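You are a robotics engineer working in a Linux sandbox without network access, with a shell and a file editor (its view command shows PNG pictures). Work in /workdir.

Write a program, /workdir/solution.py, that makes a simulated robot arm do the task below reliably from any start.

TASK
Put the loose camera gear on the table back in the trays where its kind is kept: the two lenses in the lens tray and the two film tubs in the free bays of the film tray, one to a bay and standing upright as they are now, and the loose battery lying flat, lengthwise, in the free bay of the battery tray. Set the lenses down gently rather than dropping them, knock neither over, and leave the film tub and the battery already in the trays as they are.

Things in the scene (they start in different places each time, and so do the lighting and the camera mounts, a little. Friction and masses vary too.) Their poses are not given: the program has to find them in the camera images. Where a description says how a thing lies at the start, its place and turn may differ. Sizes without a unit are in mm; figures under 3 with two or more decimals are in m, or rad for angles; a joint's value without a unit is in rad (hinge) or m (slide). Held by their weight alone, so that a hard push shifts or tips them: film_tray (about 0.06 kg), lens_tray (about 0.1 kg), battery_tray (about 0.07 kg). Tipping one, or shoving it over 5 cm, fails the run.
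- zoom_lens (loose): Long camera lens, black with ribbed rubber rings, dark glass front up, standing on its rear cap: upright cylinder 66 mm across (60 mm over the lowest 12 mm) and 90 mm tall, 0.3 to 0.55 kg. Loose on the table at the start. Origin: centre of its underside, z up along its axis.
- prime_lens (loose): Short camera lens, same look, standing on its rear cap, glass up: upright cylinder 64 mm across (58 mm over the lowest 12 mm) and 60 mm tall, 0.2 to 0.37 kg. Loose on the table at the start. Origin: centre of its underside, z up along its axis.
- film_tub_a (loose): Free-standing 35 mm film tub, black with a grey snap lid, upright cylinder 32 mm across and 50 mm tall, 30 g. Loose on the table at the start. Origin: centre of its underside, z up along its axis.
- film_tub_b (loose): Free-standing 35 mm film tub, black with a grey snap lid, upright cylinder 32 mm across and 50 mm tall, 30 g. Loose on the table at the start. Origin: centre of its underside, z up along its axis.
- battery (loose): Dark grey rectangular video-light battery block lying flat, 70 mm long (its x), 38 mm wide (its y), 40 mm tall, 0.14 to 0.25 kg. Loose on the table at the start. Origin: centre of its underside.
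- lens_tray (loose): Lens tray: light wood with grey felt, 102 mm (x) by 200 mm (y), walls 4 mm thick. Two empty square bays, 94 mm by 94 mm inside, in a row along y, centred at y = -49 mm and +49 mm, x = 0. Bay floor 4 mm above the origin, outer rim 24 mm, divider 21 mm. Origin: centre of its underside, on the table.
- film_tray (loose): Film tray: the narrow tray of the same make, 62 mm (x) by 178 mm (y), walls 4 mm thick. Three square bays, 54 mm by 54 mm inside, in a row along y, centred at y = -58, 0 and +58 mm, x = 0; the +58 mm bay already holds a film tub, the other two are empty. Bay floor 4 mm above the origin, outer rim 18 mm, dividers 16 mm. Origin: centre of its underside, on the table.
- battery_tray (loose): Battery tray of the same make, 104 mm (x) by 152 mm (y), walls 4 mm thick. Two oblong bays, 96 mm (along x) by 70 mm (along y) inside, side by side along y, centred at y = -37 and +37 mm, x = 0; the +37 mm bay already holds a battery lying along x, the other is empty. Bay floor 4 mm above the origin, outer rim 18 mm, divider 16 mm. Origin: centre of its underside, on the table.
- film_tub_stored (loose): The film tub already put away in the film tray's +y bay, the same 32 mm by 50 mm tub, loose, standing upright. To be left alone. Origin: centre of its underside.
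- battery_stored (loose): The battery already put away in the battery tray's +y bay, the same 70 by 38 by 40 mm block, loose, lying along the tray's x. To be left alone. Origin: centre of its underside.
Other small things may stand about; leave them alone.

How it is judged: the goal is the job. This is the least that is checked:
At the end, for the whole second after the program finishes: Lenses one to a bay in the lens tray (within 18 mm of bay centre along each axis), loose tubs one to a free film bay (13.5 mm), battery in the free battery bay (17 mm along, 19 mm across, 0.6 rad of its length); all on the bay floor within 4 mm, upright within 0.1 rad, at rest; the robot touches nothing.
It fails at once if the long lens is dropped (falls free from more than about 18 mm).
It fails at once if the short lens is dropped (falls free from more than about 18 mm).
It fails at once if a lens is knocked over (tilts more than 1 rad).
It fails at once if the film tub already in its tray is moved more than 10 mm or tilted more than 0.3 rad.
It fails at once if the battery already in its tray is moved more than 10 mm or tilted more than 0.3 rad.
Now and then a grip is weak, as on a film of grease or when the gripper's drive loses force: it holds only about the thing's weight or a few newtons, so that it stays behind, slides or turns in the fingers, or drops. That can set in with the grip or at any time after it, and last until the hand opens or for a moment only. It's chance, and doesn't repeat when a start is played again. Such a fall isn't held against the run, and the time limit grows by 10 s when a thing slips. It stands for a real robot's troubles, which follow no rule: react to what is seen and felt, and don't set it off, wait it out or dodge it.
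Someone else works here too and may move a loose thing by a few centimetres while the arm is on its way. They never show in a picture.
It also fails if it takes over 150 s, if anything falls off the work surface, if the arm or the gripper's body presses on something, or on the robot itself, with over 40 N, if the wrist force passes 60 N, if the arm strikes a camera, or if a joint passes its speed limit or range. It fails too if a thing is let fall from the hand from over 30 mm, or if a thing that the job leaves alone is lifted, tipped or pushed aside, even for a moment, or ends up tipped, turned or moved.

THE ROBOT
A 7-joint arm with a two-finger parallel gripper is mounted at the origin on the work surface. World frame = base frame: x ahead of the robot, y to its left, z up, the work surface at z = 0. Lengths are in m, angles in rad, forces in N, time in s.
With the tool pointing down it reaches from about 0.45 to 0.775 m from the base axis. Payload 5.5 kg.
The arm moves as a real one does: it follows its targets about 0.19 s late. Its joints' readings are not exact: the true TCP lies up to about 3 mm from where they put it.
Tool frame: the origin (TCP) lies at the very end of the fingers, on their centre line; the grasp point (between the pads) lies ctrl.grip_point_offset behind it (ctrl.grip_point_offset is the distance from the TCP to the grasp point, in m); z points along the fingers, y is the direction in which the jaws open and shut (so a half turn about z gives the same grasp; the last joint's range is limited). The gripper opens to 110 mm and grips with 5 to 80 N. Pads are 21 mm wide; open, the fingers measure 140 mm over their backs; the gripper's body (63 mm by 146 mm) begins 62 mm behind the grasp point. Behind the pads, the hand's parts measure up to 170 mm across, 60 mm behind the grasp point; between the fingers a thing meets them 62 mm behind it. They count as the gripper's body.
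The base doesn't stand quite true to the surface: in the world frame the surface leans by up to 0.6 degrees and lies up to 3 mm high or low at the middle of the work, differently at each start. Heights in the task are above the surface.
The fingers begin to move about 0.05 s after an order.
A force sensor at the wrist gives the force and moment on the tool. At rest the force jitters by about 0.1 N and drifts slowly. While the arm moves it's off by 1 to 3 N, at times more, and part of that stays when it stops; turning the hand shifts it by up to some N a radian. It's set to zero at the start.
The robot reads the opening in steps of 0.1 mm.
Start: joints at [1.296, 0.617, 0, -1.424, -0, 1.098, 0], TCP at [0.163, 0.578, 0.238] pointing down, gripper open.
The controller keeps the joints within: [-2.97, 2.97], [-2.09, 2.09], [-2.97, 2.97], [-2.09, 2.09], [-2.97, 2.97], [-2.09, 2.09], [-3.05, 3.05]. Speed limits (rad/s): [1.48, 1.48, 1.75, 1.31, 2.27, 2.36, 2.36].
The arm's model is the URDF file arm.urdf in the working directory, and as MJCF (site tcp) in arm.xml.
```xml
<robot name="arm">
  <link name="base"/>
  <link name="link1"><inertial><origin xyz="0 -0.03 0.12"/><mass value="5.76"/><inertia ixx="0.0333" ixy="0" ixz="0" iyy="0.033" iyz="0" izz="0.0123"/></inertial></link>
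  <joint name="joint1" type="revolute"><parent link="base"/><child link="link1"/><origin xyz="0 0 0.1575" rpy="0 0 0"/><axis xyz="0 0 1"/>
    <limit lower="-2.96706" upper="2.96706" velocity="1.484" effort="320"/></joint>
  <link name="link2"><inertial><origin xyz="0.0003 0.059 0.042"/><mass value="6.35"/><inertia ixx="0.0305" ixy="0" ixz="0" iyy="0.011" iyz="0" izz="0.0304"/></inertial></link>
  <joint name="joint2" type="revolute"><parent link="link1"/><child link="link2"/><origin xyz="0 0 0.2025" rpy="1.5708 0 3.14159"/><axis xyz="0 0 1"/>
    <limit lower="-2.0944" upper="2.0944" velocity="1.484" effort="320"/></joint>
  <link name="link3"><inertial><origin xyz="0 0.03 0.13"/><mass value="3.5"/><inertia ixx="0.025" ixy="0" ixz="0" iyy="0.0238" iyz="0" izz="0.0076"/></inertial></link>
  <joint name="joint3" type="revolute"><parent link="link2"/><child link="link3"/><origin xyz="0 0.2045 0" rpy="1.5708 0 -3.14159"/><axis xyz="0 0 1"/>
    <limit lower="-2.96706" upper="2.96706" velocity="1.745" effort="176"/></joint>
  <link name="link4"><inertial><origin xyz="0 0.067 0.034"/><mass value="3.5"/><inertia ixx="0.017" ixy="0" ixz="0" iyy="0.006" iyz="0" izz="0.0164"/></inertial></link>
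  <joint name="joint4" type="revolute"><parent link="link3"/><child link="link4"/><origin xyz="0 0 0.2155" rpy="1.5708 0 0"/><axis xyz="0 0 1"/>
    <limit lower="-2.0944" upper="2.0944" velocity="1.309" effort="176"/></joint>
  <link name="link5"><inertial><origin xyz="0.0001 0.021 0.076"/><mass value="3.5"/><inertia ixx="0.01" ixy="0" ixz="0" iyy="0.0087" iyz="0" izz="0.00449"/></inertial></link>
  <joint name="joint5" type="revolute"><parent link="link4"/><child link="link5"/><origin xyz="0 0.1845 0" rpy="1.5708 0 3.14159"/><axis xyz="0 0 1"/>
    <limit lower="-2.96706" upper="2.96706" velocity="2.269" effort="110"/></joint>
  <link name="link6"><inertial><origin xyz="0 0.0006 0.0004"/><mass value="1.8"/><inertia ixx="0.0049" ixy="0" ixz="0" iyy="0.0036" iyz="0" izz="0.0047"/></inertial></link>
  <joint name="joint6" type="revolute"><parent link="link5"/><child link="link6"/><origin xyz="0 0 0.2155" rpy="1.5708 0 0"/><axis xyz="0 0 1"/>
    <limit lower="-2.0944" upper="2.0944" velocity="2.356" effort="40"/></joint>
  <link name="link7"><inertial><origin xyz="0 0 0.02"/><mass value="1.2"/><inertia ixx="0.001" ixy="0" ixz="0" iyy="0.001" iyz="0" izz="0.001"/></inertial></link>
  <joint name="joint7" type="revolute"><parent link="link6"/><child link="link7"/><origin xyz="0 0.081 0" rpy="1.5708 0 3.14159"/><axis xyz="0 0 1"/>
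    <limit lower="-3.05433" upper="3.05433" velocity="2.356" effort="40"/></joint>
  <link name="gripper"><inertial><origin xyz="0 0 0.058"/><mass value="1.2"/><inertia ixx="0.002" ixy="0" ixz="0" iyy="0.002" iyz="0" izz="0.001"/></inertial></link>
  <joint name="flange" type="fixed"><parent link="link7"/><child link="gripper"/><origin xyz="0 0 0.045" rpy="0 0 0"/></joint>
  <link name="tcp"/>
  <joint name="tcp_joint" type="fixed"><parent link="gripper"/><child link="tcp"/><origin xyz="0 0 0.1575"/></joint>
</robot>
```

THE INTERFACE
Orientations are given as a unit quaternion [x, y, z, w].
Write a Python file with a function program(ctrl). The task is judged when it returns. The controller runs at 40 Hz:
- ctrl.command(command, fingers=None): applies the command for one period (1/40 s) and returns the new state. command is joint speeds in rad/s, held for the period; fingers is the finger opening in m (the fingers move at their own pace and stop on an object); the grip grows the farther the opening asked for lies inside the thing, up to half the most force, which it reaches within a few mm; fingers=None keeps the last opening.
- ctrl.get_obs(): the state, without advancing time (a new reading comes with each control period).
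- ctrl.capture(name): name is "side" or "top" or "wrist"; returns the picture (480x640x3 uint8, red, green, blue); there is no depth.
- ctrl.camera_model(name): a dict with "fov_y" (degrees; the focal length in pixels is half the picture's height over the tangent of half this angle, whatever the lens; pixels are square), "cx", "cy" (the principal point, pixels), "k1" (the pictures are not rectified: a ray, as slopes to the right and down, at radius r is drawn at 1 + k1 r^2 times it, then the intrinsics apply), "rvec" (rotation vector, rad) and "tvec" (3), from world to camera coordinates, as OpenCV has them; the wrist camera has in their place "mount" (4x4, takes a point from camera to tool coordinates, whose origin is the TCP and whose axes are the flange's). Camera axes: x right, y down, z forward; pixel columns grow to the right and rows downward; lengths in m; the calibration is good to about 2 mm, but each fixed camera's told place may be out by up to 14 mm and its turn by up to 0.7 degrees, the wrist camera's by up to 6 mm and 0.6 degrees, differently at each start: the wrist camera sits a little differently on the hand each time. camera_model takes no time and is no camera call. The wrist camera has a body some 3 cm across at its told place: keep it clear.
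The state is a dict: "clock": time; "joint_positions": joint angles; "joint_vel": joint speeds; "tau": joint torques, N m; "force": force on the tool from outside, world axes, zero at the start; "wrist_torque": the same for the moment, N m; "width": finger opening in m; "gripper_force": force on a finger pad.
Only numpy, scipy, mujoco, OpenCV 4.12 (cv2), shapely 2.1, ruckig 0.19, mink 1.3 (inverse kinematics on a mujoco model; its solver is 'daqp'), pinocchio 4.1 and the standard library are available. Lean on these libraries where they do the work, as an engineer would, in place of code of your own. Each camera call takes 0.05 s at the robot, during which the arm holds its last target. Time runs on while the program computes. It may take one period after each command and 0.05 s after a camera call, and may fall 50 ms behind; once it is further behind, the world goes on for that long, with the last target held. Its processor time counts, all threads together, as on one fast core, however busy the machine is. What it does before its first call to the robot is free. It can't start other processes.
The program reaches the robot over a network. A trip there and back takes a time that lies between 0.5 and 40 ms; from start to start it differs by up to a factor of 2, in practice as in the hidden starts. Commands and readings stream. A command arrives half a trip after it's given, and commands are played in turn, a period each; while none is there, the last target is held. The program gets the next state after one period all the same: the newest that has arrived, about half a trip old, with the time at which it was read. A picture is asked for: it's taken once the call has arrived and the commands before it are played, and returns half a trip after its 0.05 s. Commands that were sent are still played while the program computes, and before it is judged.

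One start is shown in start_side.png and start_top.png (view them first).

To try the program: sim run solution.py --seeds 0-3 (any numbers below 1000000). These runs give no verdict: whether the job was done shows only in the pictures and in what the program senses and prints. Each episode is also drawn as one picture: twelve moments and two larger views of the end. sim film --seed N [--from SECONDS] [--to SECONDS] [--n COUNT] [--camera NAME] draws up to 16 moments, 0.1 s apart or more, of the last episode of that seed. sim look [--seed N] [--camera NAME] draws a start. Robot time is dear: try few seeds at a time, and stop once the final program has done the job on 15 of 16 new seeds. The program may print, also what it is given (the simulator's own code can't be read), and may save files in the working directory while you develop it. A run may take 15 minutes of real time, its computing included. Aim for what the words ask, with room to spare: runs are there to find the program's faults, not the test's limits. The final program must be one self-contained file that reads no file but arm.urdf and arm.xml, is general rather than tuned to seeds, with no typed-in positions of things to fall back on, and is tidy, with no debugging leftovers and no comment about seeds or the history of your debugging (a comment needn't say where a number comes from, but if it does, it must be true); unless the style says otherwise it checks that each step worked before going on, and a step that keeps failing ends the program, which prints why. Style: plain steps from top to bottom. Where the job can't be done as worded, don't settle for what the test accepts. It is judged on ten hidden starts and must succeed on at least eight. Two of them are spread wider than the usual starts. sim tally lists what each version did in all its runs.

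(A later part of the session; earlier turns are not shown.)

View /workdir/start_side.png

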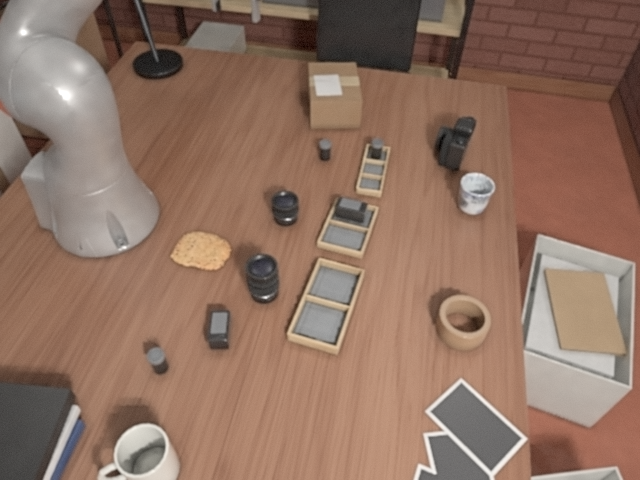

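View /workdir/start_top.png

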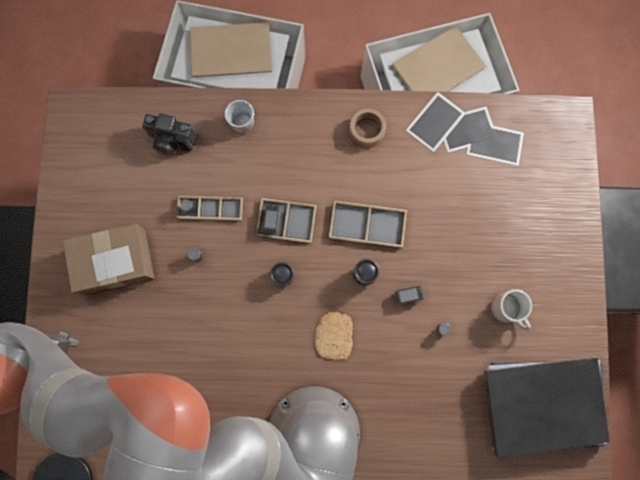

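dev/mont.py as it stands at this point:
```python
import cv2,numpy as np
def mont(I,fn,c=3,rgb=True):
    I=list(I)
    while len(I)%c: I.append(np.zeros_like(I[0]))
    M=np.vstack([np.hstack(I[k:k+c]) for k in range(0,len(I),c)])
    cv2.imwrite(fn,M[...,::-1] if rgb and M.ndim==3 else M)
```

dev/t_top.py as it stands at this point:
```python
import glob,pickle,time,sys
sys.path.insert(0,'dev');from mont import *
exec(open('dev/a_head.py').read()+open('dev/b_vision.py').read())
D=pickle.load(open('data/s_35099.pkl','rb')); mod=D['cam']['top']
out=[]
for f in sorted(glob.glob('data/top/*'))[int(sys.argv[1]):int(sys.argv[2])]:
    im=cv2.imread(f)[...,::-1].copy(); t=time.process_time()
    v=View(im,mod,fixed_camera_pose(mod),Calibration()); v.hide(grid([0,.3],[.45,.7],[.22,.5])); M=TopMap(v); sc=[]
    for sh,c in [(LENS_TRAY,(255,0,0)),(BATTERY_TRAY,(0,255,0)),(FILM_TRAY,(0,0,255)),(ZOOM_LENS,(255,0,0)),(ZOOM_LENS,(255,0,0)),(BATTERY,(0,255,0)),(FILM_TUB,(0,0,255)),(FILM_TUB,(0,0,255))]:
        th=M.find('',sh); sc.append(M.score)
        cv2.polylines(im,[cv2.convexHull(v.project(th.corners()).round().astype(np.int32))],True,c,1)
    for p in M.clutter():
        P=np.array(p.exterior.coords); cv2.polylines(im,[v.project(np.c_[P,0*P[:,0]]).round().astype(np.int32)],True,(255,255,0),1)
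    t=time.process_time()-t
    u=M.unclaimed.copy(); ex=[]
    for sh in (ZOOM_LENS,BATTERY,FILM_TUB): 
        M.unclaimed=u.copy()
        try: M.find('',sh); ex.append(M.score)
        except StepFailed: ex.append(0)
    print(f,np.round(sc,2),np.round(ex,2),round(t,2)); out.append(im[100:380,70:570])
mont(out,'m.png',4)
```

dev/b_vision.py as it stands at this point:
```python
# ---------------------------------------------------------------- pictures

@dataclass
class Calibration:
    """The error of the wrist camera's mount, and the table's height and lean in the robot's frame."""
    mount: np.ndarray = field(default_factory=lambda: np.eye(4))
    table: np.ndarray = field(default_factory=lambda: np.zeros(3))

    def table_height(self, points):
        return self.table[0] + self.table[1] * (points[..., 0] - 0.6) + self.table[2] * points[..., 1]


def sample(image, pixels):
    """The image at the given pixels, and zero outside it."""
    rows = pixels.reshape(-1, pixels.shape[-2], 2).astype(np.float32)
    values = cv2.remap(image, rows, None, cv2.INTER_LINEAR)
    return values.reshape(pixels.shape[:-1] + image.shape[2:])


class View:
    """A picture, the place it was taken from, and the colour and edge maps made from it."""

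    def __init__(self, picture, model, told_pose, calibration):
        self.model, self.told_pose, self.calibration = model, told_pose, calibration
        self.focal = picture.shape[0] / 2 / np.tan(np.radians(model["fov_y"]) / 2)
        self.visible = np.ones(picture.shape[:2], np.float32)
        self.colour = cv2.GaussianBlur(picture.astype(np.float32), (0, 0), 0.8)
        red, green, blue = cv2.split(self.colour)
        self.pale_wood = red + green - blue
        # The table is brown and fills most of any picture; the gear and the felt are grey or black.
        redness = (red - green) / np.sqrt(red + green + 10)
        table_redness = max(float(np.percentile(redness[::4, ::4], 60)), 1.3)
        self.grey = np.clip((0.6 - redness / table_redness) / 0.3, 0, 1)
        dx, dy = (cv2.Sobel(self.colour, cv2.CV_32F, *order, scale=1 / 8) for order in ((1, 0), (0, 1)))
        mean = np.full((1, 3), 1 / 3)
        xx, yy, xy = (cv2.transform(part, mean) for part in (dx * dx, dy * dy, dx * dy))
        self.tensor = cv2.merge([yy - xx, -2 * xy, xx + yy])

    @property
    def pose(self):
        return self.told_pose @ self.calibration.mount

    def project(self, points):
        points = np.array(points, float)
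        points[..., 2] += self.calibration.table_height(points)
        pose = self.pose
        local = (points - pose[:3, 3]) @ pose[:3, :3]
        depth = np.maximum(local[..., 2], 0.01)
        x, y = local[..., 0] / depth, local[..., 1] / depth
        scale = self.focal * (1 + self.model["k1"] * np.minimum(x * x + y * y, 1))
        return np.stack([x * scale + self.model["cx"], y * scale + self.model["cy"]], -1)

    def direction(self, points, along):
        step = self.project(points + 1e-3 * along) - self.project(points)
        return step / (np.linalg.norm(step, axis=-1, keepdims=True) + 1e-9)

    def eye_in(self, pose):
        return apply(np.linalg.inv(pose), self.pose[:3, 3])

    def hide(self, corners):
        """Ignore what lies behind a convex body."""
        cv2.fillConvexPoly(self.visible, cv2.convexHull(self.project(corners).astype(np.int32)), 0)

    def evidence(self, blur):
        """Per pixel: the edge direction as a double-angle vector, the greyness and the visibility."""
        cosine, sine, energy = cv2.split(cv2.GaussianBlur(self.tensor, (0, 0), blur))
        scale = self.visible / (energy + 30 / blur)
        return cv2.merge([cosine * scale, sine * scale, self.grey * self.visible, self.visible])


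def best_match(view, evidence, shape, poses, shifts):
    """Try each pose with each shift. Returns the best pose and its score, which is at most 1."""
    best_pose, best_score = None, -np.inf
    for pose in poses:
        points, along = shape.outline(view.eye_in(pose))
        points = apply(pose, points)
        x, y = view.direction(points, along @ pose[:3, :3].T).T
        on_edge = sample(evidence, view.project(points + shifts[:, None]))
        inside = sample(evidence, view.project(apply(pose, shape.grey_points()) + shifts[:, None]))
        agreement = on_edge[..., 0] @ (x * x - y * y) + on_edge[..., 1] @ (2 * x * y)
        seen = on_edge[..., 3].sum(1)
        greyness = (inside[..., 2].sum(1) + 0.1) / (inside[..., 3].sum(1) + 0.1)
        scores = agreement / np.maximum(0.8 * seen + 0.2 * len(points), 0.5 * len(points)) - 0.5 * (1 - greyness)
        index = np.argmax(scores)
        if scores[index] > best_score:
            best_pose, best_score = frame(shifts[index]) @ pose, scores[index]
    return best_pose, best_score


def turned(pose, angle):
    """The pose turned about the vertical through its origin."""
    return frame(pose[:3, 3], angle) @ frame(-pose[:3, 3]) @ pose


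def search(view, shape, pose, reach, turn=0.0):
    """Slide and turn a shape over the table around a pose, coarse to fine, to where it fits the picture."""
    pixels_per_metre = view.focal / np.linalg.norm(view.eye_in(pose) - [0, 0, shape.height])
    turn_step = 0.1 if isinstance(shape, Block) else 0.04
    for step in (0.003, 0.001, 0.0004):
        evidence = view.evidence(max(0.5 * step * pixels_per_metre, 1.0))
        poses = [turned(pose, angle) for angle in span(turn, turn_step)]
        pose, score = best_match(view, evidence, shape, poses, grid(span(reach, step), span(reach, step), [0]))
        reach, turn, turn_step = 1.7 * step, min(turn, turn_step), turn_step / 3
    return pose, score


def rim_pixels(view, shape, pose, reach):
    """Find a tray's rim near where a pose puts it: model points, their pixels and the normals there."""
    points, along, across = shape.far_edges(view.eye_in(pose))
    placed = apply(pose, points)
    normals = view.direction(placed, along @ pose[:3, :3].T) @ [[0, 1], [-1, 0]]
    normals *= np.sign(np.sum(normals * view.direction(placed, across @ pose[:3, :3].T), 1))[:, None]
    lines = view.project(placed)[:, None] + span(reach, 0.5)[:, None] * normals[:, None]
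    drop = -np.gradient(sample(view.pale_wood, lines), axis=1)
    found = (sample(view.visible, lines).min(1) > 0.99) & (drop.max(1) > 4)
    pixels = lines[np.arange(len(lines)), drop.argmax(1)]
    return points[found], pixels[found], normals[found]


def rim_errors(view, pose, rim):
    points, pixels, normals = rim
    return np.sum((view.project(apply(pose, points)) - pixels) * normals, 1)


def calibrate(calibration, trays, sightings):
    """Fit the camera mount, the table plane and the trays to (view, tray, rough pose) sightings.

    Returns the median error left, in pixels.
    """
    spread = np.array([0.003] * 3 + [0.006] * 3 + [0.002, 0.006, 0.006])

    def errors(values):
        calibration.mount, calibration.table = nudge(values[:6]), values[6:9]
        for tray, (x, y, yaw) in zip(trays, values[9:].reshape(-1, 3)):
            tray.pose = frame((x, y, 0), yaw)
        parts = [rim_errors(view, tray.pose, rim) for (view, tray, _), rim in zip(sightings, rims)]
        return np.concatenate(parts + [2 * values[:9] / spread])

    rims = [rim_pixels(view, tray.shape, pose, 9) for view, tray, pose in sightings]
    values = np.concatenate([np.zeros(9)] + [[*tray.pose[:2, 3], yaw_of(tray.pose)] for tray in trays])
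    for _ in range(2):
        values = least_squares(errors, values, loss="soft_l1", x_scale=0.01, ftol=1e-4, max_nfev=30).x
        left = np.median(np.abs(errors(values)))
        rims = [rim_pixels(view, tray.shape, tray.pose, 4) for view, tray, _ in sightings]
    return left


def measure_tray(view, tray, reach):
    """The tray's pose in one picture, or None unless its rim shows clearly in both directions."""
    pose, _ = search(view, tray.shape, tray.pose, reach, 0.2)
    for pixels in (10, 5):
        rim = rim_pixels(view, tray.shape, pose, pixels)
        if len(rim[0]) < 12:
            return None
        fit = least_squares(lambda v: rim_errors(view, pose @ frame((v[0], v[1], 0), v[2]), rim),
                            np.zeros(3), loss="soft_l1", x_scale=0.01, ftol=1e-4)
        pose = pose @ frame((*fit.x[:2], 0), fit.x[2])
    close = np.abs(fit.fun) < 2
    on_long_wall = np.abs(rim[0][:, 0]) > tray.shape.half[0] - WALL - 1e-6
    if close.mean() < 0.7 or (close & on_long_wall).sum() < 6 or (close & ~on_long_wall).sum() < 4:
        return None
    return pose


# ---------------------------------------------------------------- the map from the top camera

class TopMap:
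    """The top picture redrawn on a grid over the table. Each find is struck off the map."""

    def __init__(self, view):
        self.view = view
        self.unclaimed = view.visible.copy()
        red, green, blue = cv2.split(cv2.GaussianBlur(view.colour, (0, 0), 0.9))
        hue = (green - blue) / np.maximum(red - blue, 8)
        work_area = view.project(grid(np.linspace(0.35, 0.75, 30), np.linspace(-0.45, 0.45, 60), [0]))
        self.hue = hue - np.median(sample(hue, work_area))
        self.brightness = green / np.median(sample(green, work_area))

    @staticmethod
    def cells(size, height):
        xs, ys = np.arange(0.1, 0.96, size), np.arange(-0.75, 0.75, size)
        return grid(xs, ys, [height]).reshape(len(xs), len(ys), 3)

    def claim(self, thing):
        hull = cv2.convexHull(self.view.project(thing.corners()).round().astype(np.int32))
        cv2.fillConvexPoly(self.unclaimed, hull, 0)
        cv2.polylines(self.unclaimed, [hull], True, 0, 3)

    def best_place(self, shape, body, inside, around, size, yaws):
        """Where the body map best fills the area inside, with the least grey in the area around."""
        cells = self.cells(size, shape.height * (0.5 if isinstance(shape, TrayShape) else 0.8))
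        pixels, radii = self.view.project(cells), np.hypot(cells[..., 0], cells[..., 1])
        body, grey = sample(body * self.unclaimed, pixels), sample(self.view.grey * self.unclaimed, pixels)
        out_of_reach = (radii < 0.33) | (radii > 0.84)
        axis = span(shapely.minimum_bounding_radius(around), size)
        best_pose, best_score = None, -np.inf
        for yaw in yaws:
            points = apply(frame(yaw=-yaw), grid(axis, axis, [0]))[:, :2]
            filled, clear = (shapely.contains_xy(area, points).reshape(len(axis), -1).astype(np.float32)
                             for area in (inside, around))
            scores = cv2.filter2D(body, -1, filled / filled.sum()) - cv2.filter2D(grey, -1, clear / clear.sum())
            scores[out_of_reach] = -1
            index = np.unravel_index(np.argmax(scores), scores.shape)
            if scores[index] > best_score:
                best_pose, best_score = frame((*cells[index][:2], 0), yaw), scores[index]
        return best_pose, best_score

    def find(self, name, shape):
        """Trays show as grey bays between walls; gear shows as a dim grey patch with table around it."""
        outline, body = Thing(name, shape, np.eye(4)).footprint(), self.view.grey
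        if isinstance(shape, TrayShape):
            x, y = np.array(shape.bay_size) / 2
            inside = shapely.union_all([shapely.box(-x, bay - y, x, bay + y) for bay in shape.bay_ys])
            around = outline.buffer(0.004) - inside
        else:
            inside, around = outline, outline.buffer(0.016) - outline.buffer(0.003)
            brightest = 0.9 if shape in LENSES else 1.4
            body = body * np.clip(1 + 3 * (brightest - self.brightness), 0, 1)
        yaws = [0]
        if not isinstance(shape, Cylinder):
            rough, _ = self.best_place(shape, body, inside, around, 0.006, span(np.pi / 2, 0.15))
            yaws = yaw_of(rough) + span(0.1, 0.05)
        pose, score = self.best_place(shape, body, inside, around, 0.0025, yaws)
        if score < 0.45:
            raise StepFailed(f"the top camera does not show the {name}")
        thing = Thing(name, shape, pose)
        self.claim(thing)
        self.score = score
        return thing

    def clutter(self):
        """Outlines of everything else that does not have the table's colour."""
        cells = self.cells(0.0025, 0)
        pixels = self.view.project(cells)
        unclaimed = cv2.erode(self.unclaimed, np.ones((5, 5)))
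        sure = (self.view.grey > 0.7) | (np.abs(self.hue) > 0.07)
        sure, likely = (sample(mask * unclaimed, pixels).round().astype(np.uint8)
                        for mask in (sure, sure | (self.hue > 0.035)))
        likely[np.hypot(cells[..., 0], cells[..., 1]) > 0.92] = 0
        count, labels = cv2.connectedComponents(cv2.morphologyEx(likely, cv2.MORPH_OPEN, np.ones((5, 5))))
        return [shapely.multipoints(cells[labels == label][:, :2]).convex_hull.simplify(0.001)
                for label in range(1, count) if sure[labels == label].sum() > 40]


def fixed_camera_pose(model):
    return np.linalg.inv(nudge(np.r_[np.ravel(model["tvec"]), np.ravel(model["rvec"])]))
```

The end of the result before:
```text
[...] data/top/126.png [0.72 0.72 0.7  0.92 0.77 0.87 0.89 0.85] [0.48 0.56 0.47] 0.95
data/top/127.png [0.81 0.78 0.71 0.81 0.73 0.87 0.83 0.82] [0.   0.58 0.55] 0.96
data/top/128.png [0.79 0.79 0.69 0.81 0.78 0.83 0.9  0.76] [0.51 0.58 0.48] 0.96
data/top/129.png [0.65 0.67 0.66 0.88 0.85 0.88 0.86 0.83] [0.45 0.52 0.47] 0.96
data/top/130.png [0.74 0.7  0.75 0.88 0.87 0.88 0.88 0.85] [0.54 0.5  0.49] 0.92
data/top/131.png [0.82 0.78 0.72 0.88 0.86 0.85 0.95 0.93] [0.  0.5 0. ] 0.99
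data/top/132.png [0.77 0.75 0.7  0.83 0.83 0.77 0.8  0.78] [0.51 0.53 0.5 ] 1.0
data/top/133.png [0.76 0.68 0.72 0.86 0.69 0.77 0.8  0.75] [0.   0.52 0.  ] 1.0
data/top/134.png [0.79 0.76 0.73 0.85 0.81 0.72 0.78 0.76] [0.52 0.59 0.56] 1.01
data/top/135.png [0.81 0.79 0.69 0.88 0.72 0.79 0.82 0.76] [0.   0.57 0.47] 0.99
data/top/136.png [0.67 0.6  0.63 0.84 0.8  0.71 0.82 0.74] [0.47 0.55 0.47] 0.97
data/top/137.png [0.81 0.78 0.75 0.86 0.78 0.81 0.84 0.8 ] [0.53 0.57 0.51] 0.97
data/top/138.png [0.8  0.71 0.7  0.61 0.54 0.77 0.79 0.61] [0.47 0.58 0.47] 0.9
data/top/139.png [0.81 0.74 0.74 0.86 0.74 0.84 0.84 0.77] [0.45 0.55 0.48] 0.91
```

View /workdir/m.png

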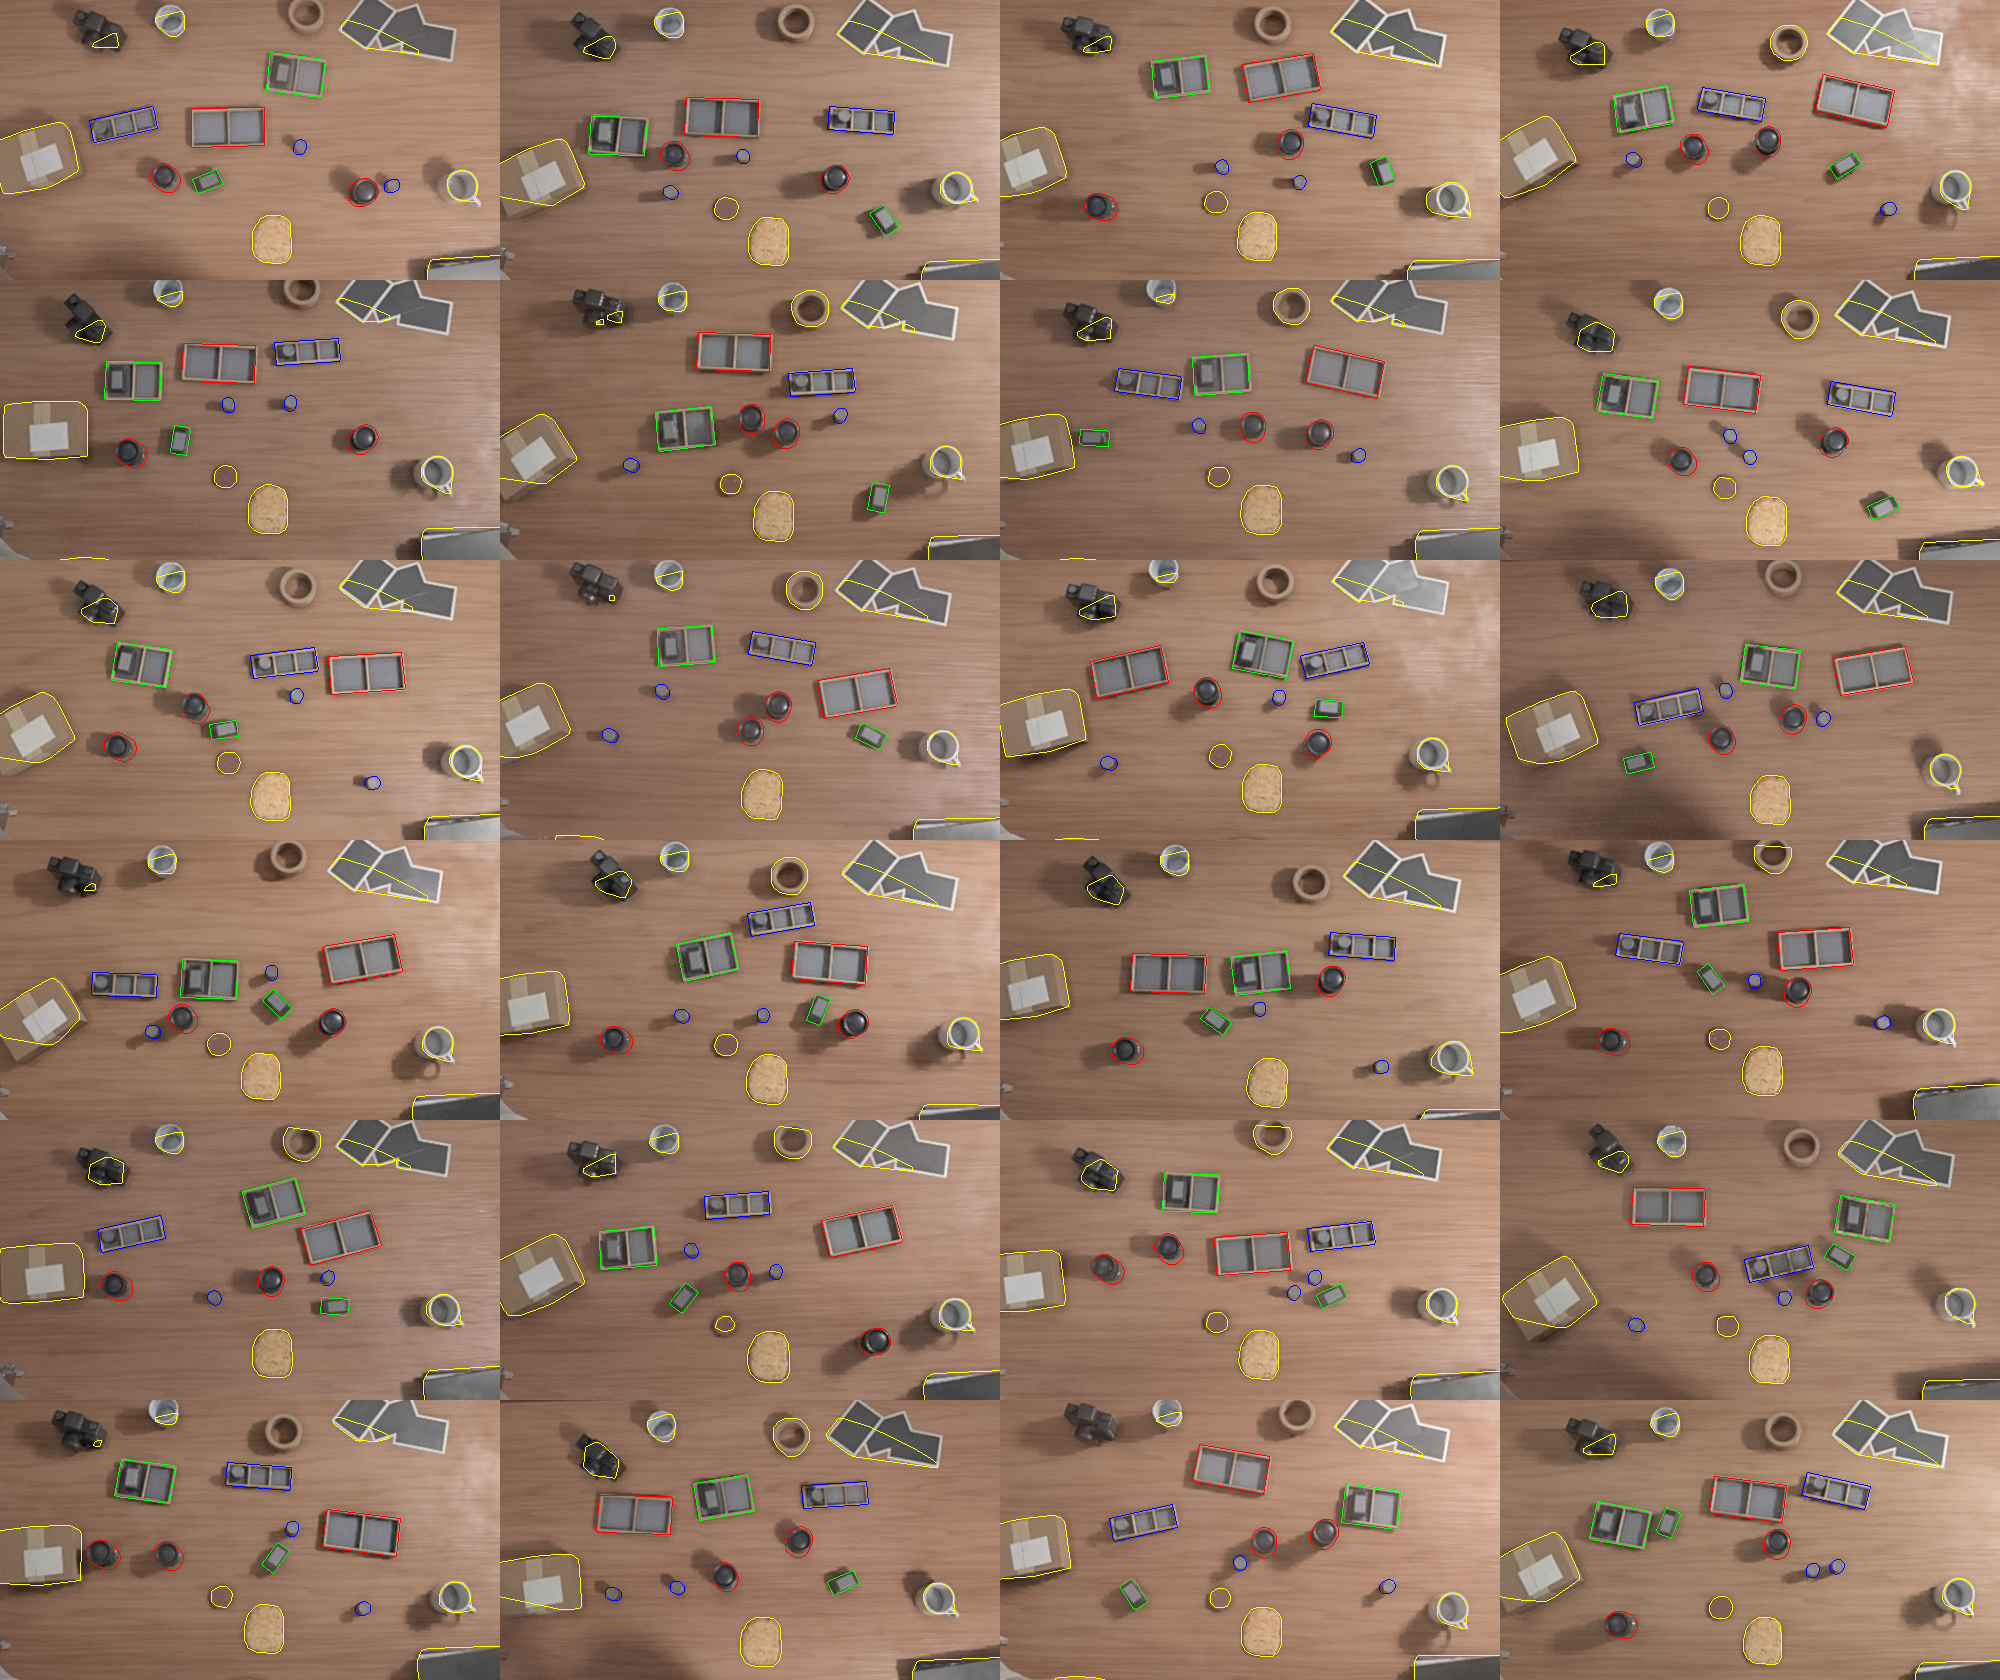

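```bash
cd /workdir; python - <<'E'
s=open('dev/b_vision.py').read()
s=s.replace('''        self.hue = hue - np.median(sample(hue, work_area))
''','''        hue -= np.median(sample(hue, work_area))
        table = ((np.abs(hue) < 0.03) & (view.grey == 0)).astype(np.float32)
        self.hue = hue - cv2.blur(hue * table, (71, 71)) / (cv2.blur(table, (71, 71)) + 0.01)
        self.grey = np.maximum(view.grey, np.clip((-self.hue - 0.15) / 0.1, 0, 1))
''').replace('self.view.grey','self.grey').replace('self.hue > 0.035','self.hue > 0.022')
s=s.replace('''        body, grey = sample(body * self.unclaimed, pixels), sample(self.grey * self.unclaimed, pixels)
''','''        body, grey = sample(body * self.unclaimed, pixels), sample(self.grey * self.unclaimed, pixels)
''').replace('''np.clip(1 + 3 * (brightest - self.brightness), 0, 1)''','''np.clip(1 + 3 * (brightest - self.brightness), 0, 1)''').replace('brightest = 0.9 if shape in LENSES else 1.4','brightest = 1.0 if shape in LENSES else 1.25')
s=s.replace('''cv2.filter2D(grey, -1, clear / clear.sum())''','''cv2.filter2D(grey, -1, weight * clear / clear.sum())''').replace('''        best_pose, best_score = None, -np.inf
        for yaw in yaws''','''        weight = 1 if isinstance(shape, TrayShape) else 1.6
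        best_pose, best_score = None, -np.inf
        for yaw in yaws''').replace('score < 0.45','score < 0.3')
open('dev/b_vision.py','w').write(s)
E
OMP_NUM_THREADS=1 python dev/t_top.py 0 16; OMP_NUM_THREADS=1 python dev/t_top.py 16 40
cat > dev/t_w.py <<'E'
import glob,pickle,time,sys
sys.path.insert(0,'dev');from mont import *
exec(open('dev/a_head.py').read()+open('dev/b_vision.py').read())
np.set_printoptions(precision=4,suppress=True,linewidth=160)
D=pickle.load(open(sys.argv[1],'rb')); mod=D['cam']['top']
M=TopMap(View(D['top'],mod,fixed_camera_pose(mod),Calibration()))
trays=[M.find('t',s) for s in (LENS_TRAY,BATTERY_TRAY,FILM_TRAY)]
things=[M.find('t',s) for s in (ZOOM_LENS,ZOOM_LENS,BATTERY,FILM_TUB,FILM_TUB)]
cal=Calibration(); V=[]; S=[]
for im,T,_ in D['views']:
    v=View(im,D['cam']['wrist'],T@D['cam']['wrist']['mount'],cal); V.append(v); v.im=im.copy()
    v.hide(apply(T,grid([-.036,.036],[-.09,.09],[-.072,-.09])))
    for s in (-1,1): v.hide(apply(T,grid([-.016,.016],[s*.051,s*.075],[0.003,-.075])))
    v.im[v.visible==0]//=2
    for t in trays:
        if sample(v.visible,v.project(t.corners())).mean()>.4 and len(V)<9:
            t0=time.time(); p,sc=search(v,t.shape,t.pose,.04,.08); print(len(V),t.shape.half,round(sc,2),(p-t.pose)[:2,3],round(time.time()-t0,2))
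            if sc>.4:S.append((v,t,p))
t0=time.time(); print(calibrate(cal,trays,S),time.time()-t0, cal.mount[:3,3],Rotation.from_matrix(cal.mount[:3,:3]).as_rotvec(),cal.table)
def draw(v,sh,p,c):
    for u in v.project(apply(p,sh.outline(v.eye_in(p))[0])): cv2.circle(v.im,tuple(np.round(u).astype(int).tolist()),1,c,-1)
for t in trays:
    for i,v in enumerate(V):
        draw(v,t.shape,t.pose,(0,255,0))
        if sample(v.visible,v.project(t.corners())).mean()>.2:
            p=measure_tray(v,t,.01); print('tray',i,None if p is None else (p-t.pose)[:2,3]*1e3)
for t,s in ((trays[1],BATTERY),(trays[2],FILM_TUB)):
    for y in (t.shape.bay_ys[0],t.shape.bay_ys[-1]): things.append(Thing('s',s,t.pose@frame((0,y,FLOOR))))
for k,t in enumerate(things):
    for i,v in enumerate(V):
        if sample(v.visible,v.project(t.corners())).mean()>.6:
            for sh in (LENSES if t.shape in LENSES else [t.shape]):
                t0=time.time();p,sc=search(v,sh,t.pose,.04 if k<5 else .012,.3 if sh is BATTERY else 0)
                print(k,i,sh.height,p[:2,3]*1e3,round(yaw_of(p),3),round(sc,2),round(time.time()-t0,2)); draw(v,sh,p,(255,0,0) if sh is not PRIME_LENS else (0,255,255))
mont([v.im for v in V],'m2.png',4)
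E
OMP_NUM_THREADS=1 python dev/t_w.py data/s_35099.pkl
```

View /workdir/m.png

View /workdir/m2.png

```text
data/top/100.png [0.81 0.73 0.7  0.71 0.63 0.75 0.79 0.68] [0.33 0.   0.  ] 1.02
data/top/101.png [0.74 0.77 0.71 0.92 0.82 0.88 0.81 0.8 ] [0.46 0.34 0.56] 0.97
data/top/102.png [0.73 0.75 0.74 0.8  0.75 0.78 0.77 0.77] [0.33 0.   0.  ] 0.93
data/top/103.png [0.79 0.72 0.67 0.93 0.84 0.87 0.87 0.82] [0 0 0] 0.95
data/top/104.png [0.66 0.71 0.73 0.89 0.83 0.86 0.88 0.86] [0 0 0] 0.91
data/top/105.png [0.83 0.81 0.73 0.9  0.78 0.86 0.82 0.82] [0 0 0] 0.91
data/top/106.png [0.83 0.8  0.77 0.92 0.82 0.87 0.9  0.85] [0.35 0.   0.  ] 0.87
data/top/107.png [0.76 0.75 0.71 0.91 0.76 0.82 0.86 0.82] [0 0 0] 0.86
data/top/108.png [0.83 0.79 0.74 0.79 0.78 0.87 0.85 0.82] [0 0 0] 0.91
data/top/109.png [0.83 0.77 0.74 0.91 0.87 0.86 0.85 0.81] [0 0 0] 0.89
data/top/110.png [0.84 0.79 0.76 0.89 0.78 0.86 0.88 0.87] [0 0 0] 0.87
data/top/111.png [0.8  0.79 0.72 0.89 0.83 0.81 0.85 0.79] [0.   0.   0.35] 0.86
data/top/112.png [0.79 0.78 0.74 0.89 0.84 0.86 0.9  0.83] [0 0 0] 0.91
data/top/113.png [0.77 0.77 0.74 0.75 0.71 0.73 0.84 0.8 ] [0 0 0] 0.9
data/top/114.png [0.79 0.76 0.69 0.92 0.85 0.8  0.89 0.82] [0.46 0.   0.44] 0.93
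data/top/115.png [0.81 0.78 0.76 0.75 0.61 0.75 0.81 0.8 ] [0 0 0] 0.9
data/top/116.png [0.77 0.72 0.73 0.71 0.65 0.77 0.67 0.52] [0.   0.36 0.  ] 0.98
data/top/117.png [0.84 0.76 0.75 0.87 0.86 0.83 0.87 0.84] [0 0 0] 0.94
data/top/118.png [0.75 0.68 0.75 0.82 0.8  0.85 0.82 0.78] [0 0 0] 0.91
data/top/119.png [0.75 0.69 0.7  0.89 0.84 0.84 0.88 0.85] [0 0 0] 0.89
data/top/120.png [0.81 0.8  0.75 0.86 0.81 0.88 0.88 0.87] [0 0 0] 0.9
data/top/121.png [0.8  0.74 0.73 0.84 0.72 0.8  0.9  0.83] [0 0 0] 0.92
data/top/122.png [0.82 0.78 0.7  0.68 0.63 0.83 0.8  0.71] [0 0 0] 0.94
data/top/123.png [0.76 0.73 0.73 0.93 0.83 0.83 0.91 0.9 ] [0.32 0.42 0.  ] 0.94
data/top/124.png [0.79 0.78 0.74 0.91 0.85 0.86 0.85 0.83] [0 0 0] 0.92
data/top/125.png [0.82 0.78 0.73 0.73 0.63 0.74 0.79 0.77] [0 0 0] 0.92
data/top/126.png [0.72 0.72 0.7  0.92 0.78 0.87 0.89 0.85] [0 0 0] 0.93
data/top/127.png [0.81 0.78 0.71 0.81 0.73 0.87 0.83 0.82] [0.   0.   0.32] 0.96
data/top/128.png [0.79 0.79 0.69 0.82 0.78 0.82 0.9  0.76] [0.36 0.33 0.  ] 0.97
data/top/129.png [0.65 0.67 0.66 0.88 0.85 0.88 0.86 0.83] [0 0 0] 0.95
data/top/130.png [0.74 0.7  0.75 0.89 0.87 0.88 0.88 0.85] [0.32 0.32 0.  ] 0.95
data/top/131.png [0.82 0.78 0.72 0.89 0.85 0.85 0.94 0.87] [0 0 0] 0.92
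data/top/132.png [0.77 0.75 0.7  0.84 0.83 0.77 0.8  0.78] [0 0 0] 0.91
data/top/133.png [0.76 0.68 0.72 0.86 0.69 0.77 0.8  0.75] [0 0 0] 0.93
data/top/134.png [0.79 0.76 0.73 0.85 0.78 0.72 0.78 0.76] [0.   0.41 0.  ] 0.92
data/top/135.png [0.81 0.79 0.69 0.88 0.73 0.79 0.82 0.76] [0 0 0] 0.94
data/top/136.png [0.67 0.6  0.63 0.8  0.78 0.71 0.82 0.74] [0 0 0] 0.97
data/top/137.png [0.81 0.78 0.75 0.86 0.78 0.81 0.84 0.8 ] [0.36 0.39 0.  ] 0.97
data/top/138.png [0.8  0.71 0.7  0.65 0.56 0.77 0.79 0.61] [0.   0.33 0.  ] 0.95
data/top/139.png [0.81 0.74 0.74 0.84 0.74 0.84 0.84 0.77] [0 0 0] 0.93
Traceback (most recent call last):
  File "/workdir/dev/t_w.py", line 17, in <module>
    t0=time.time(); p,sc=search(v,t.shape,t.pose,.04,.08); print(len(V),t.shape.half,round(sc,2),(p-t.pose)[:2,3],round(time.time()-t0,2))
                         ~~~~~~^^^^^^^^^^^^^^^^^^^^^^^^^^
  File "<string>", line 299, in search
  File "<string>", line 267, in evidence
cv2.error: OpenCV(4.12.0) /io/opencv/modules/core/src/merge.dispatch.cpp:130: error: (-215:Assertion failed) mv[i].size == mv[0].size && mv[i].depth() == depth in function 'merge'
```

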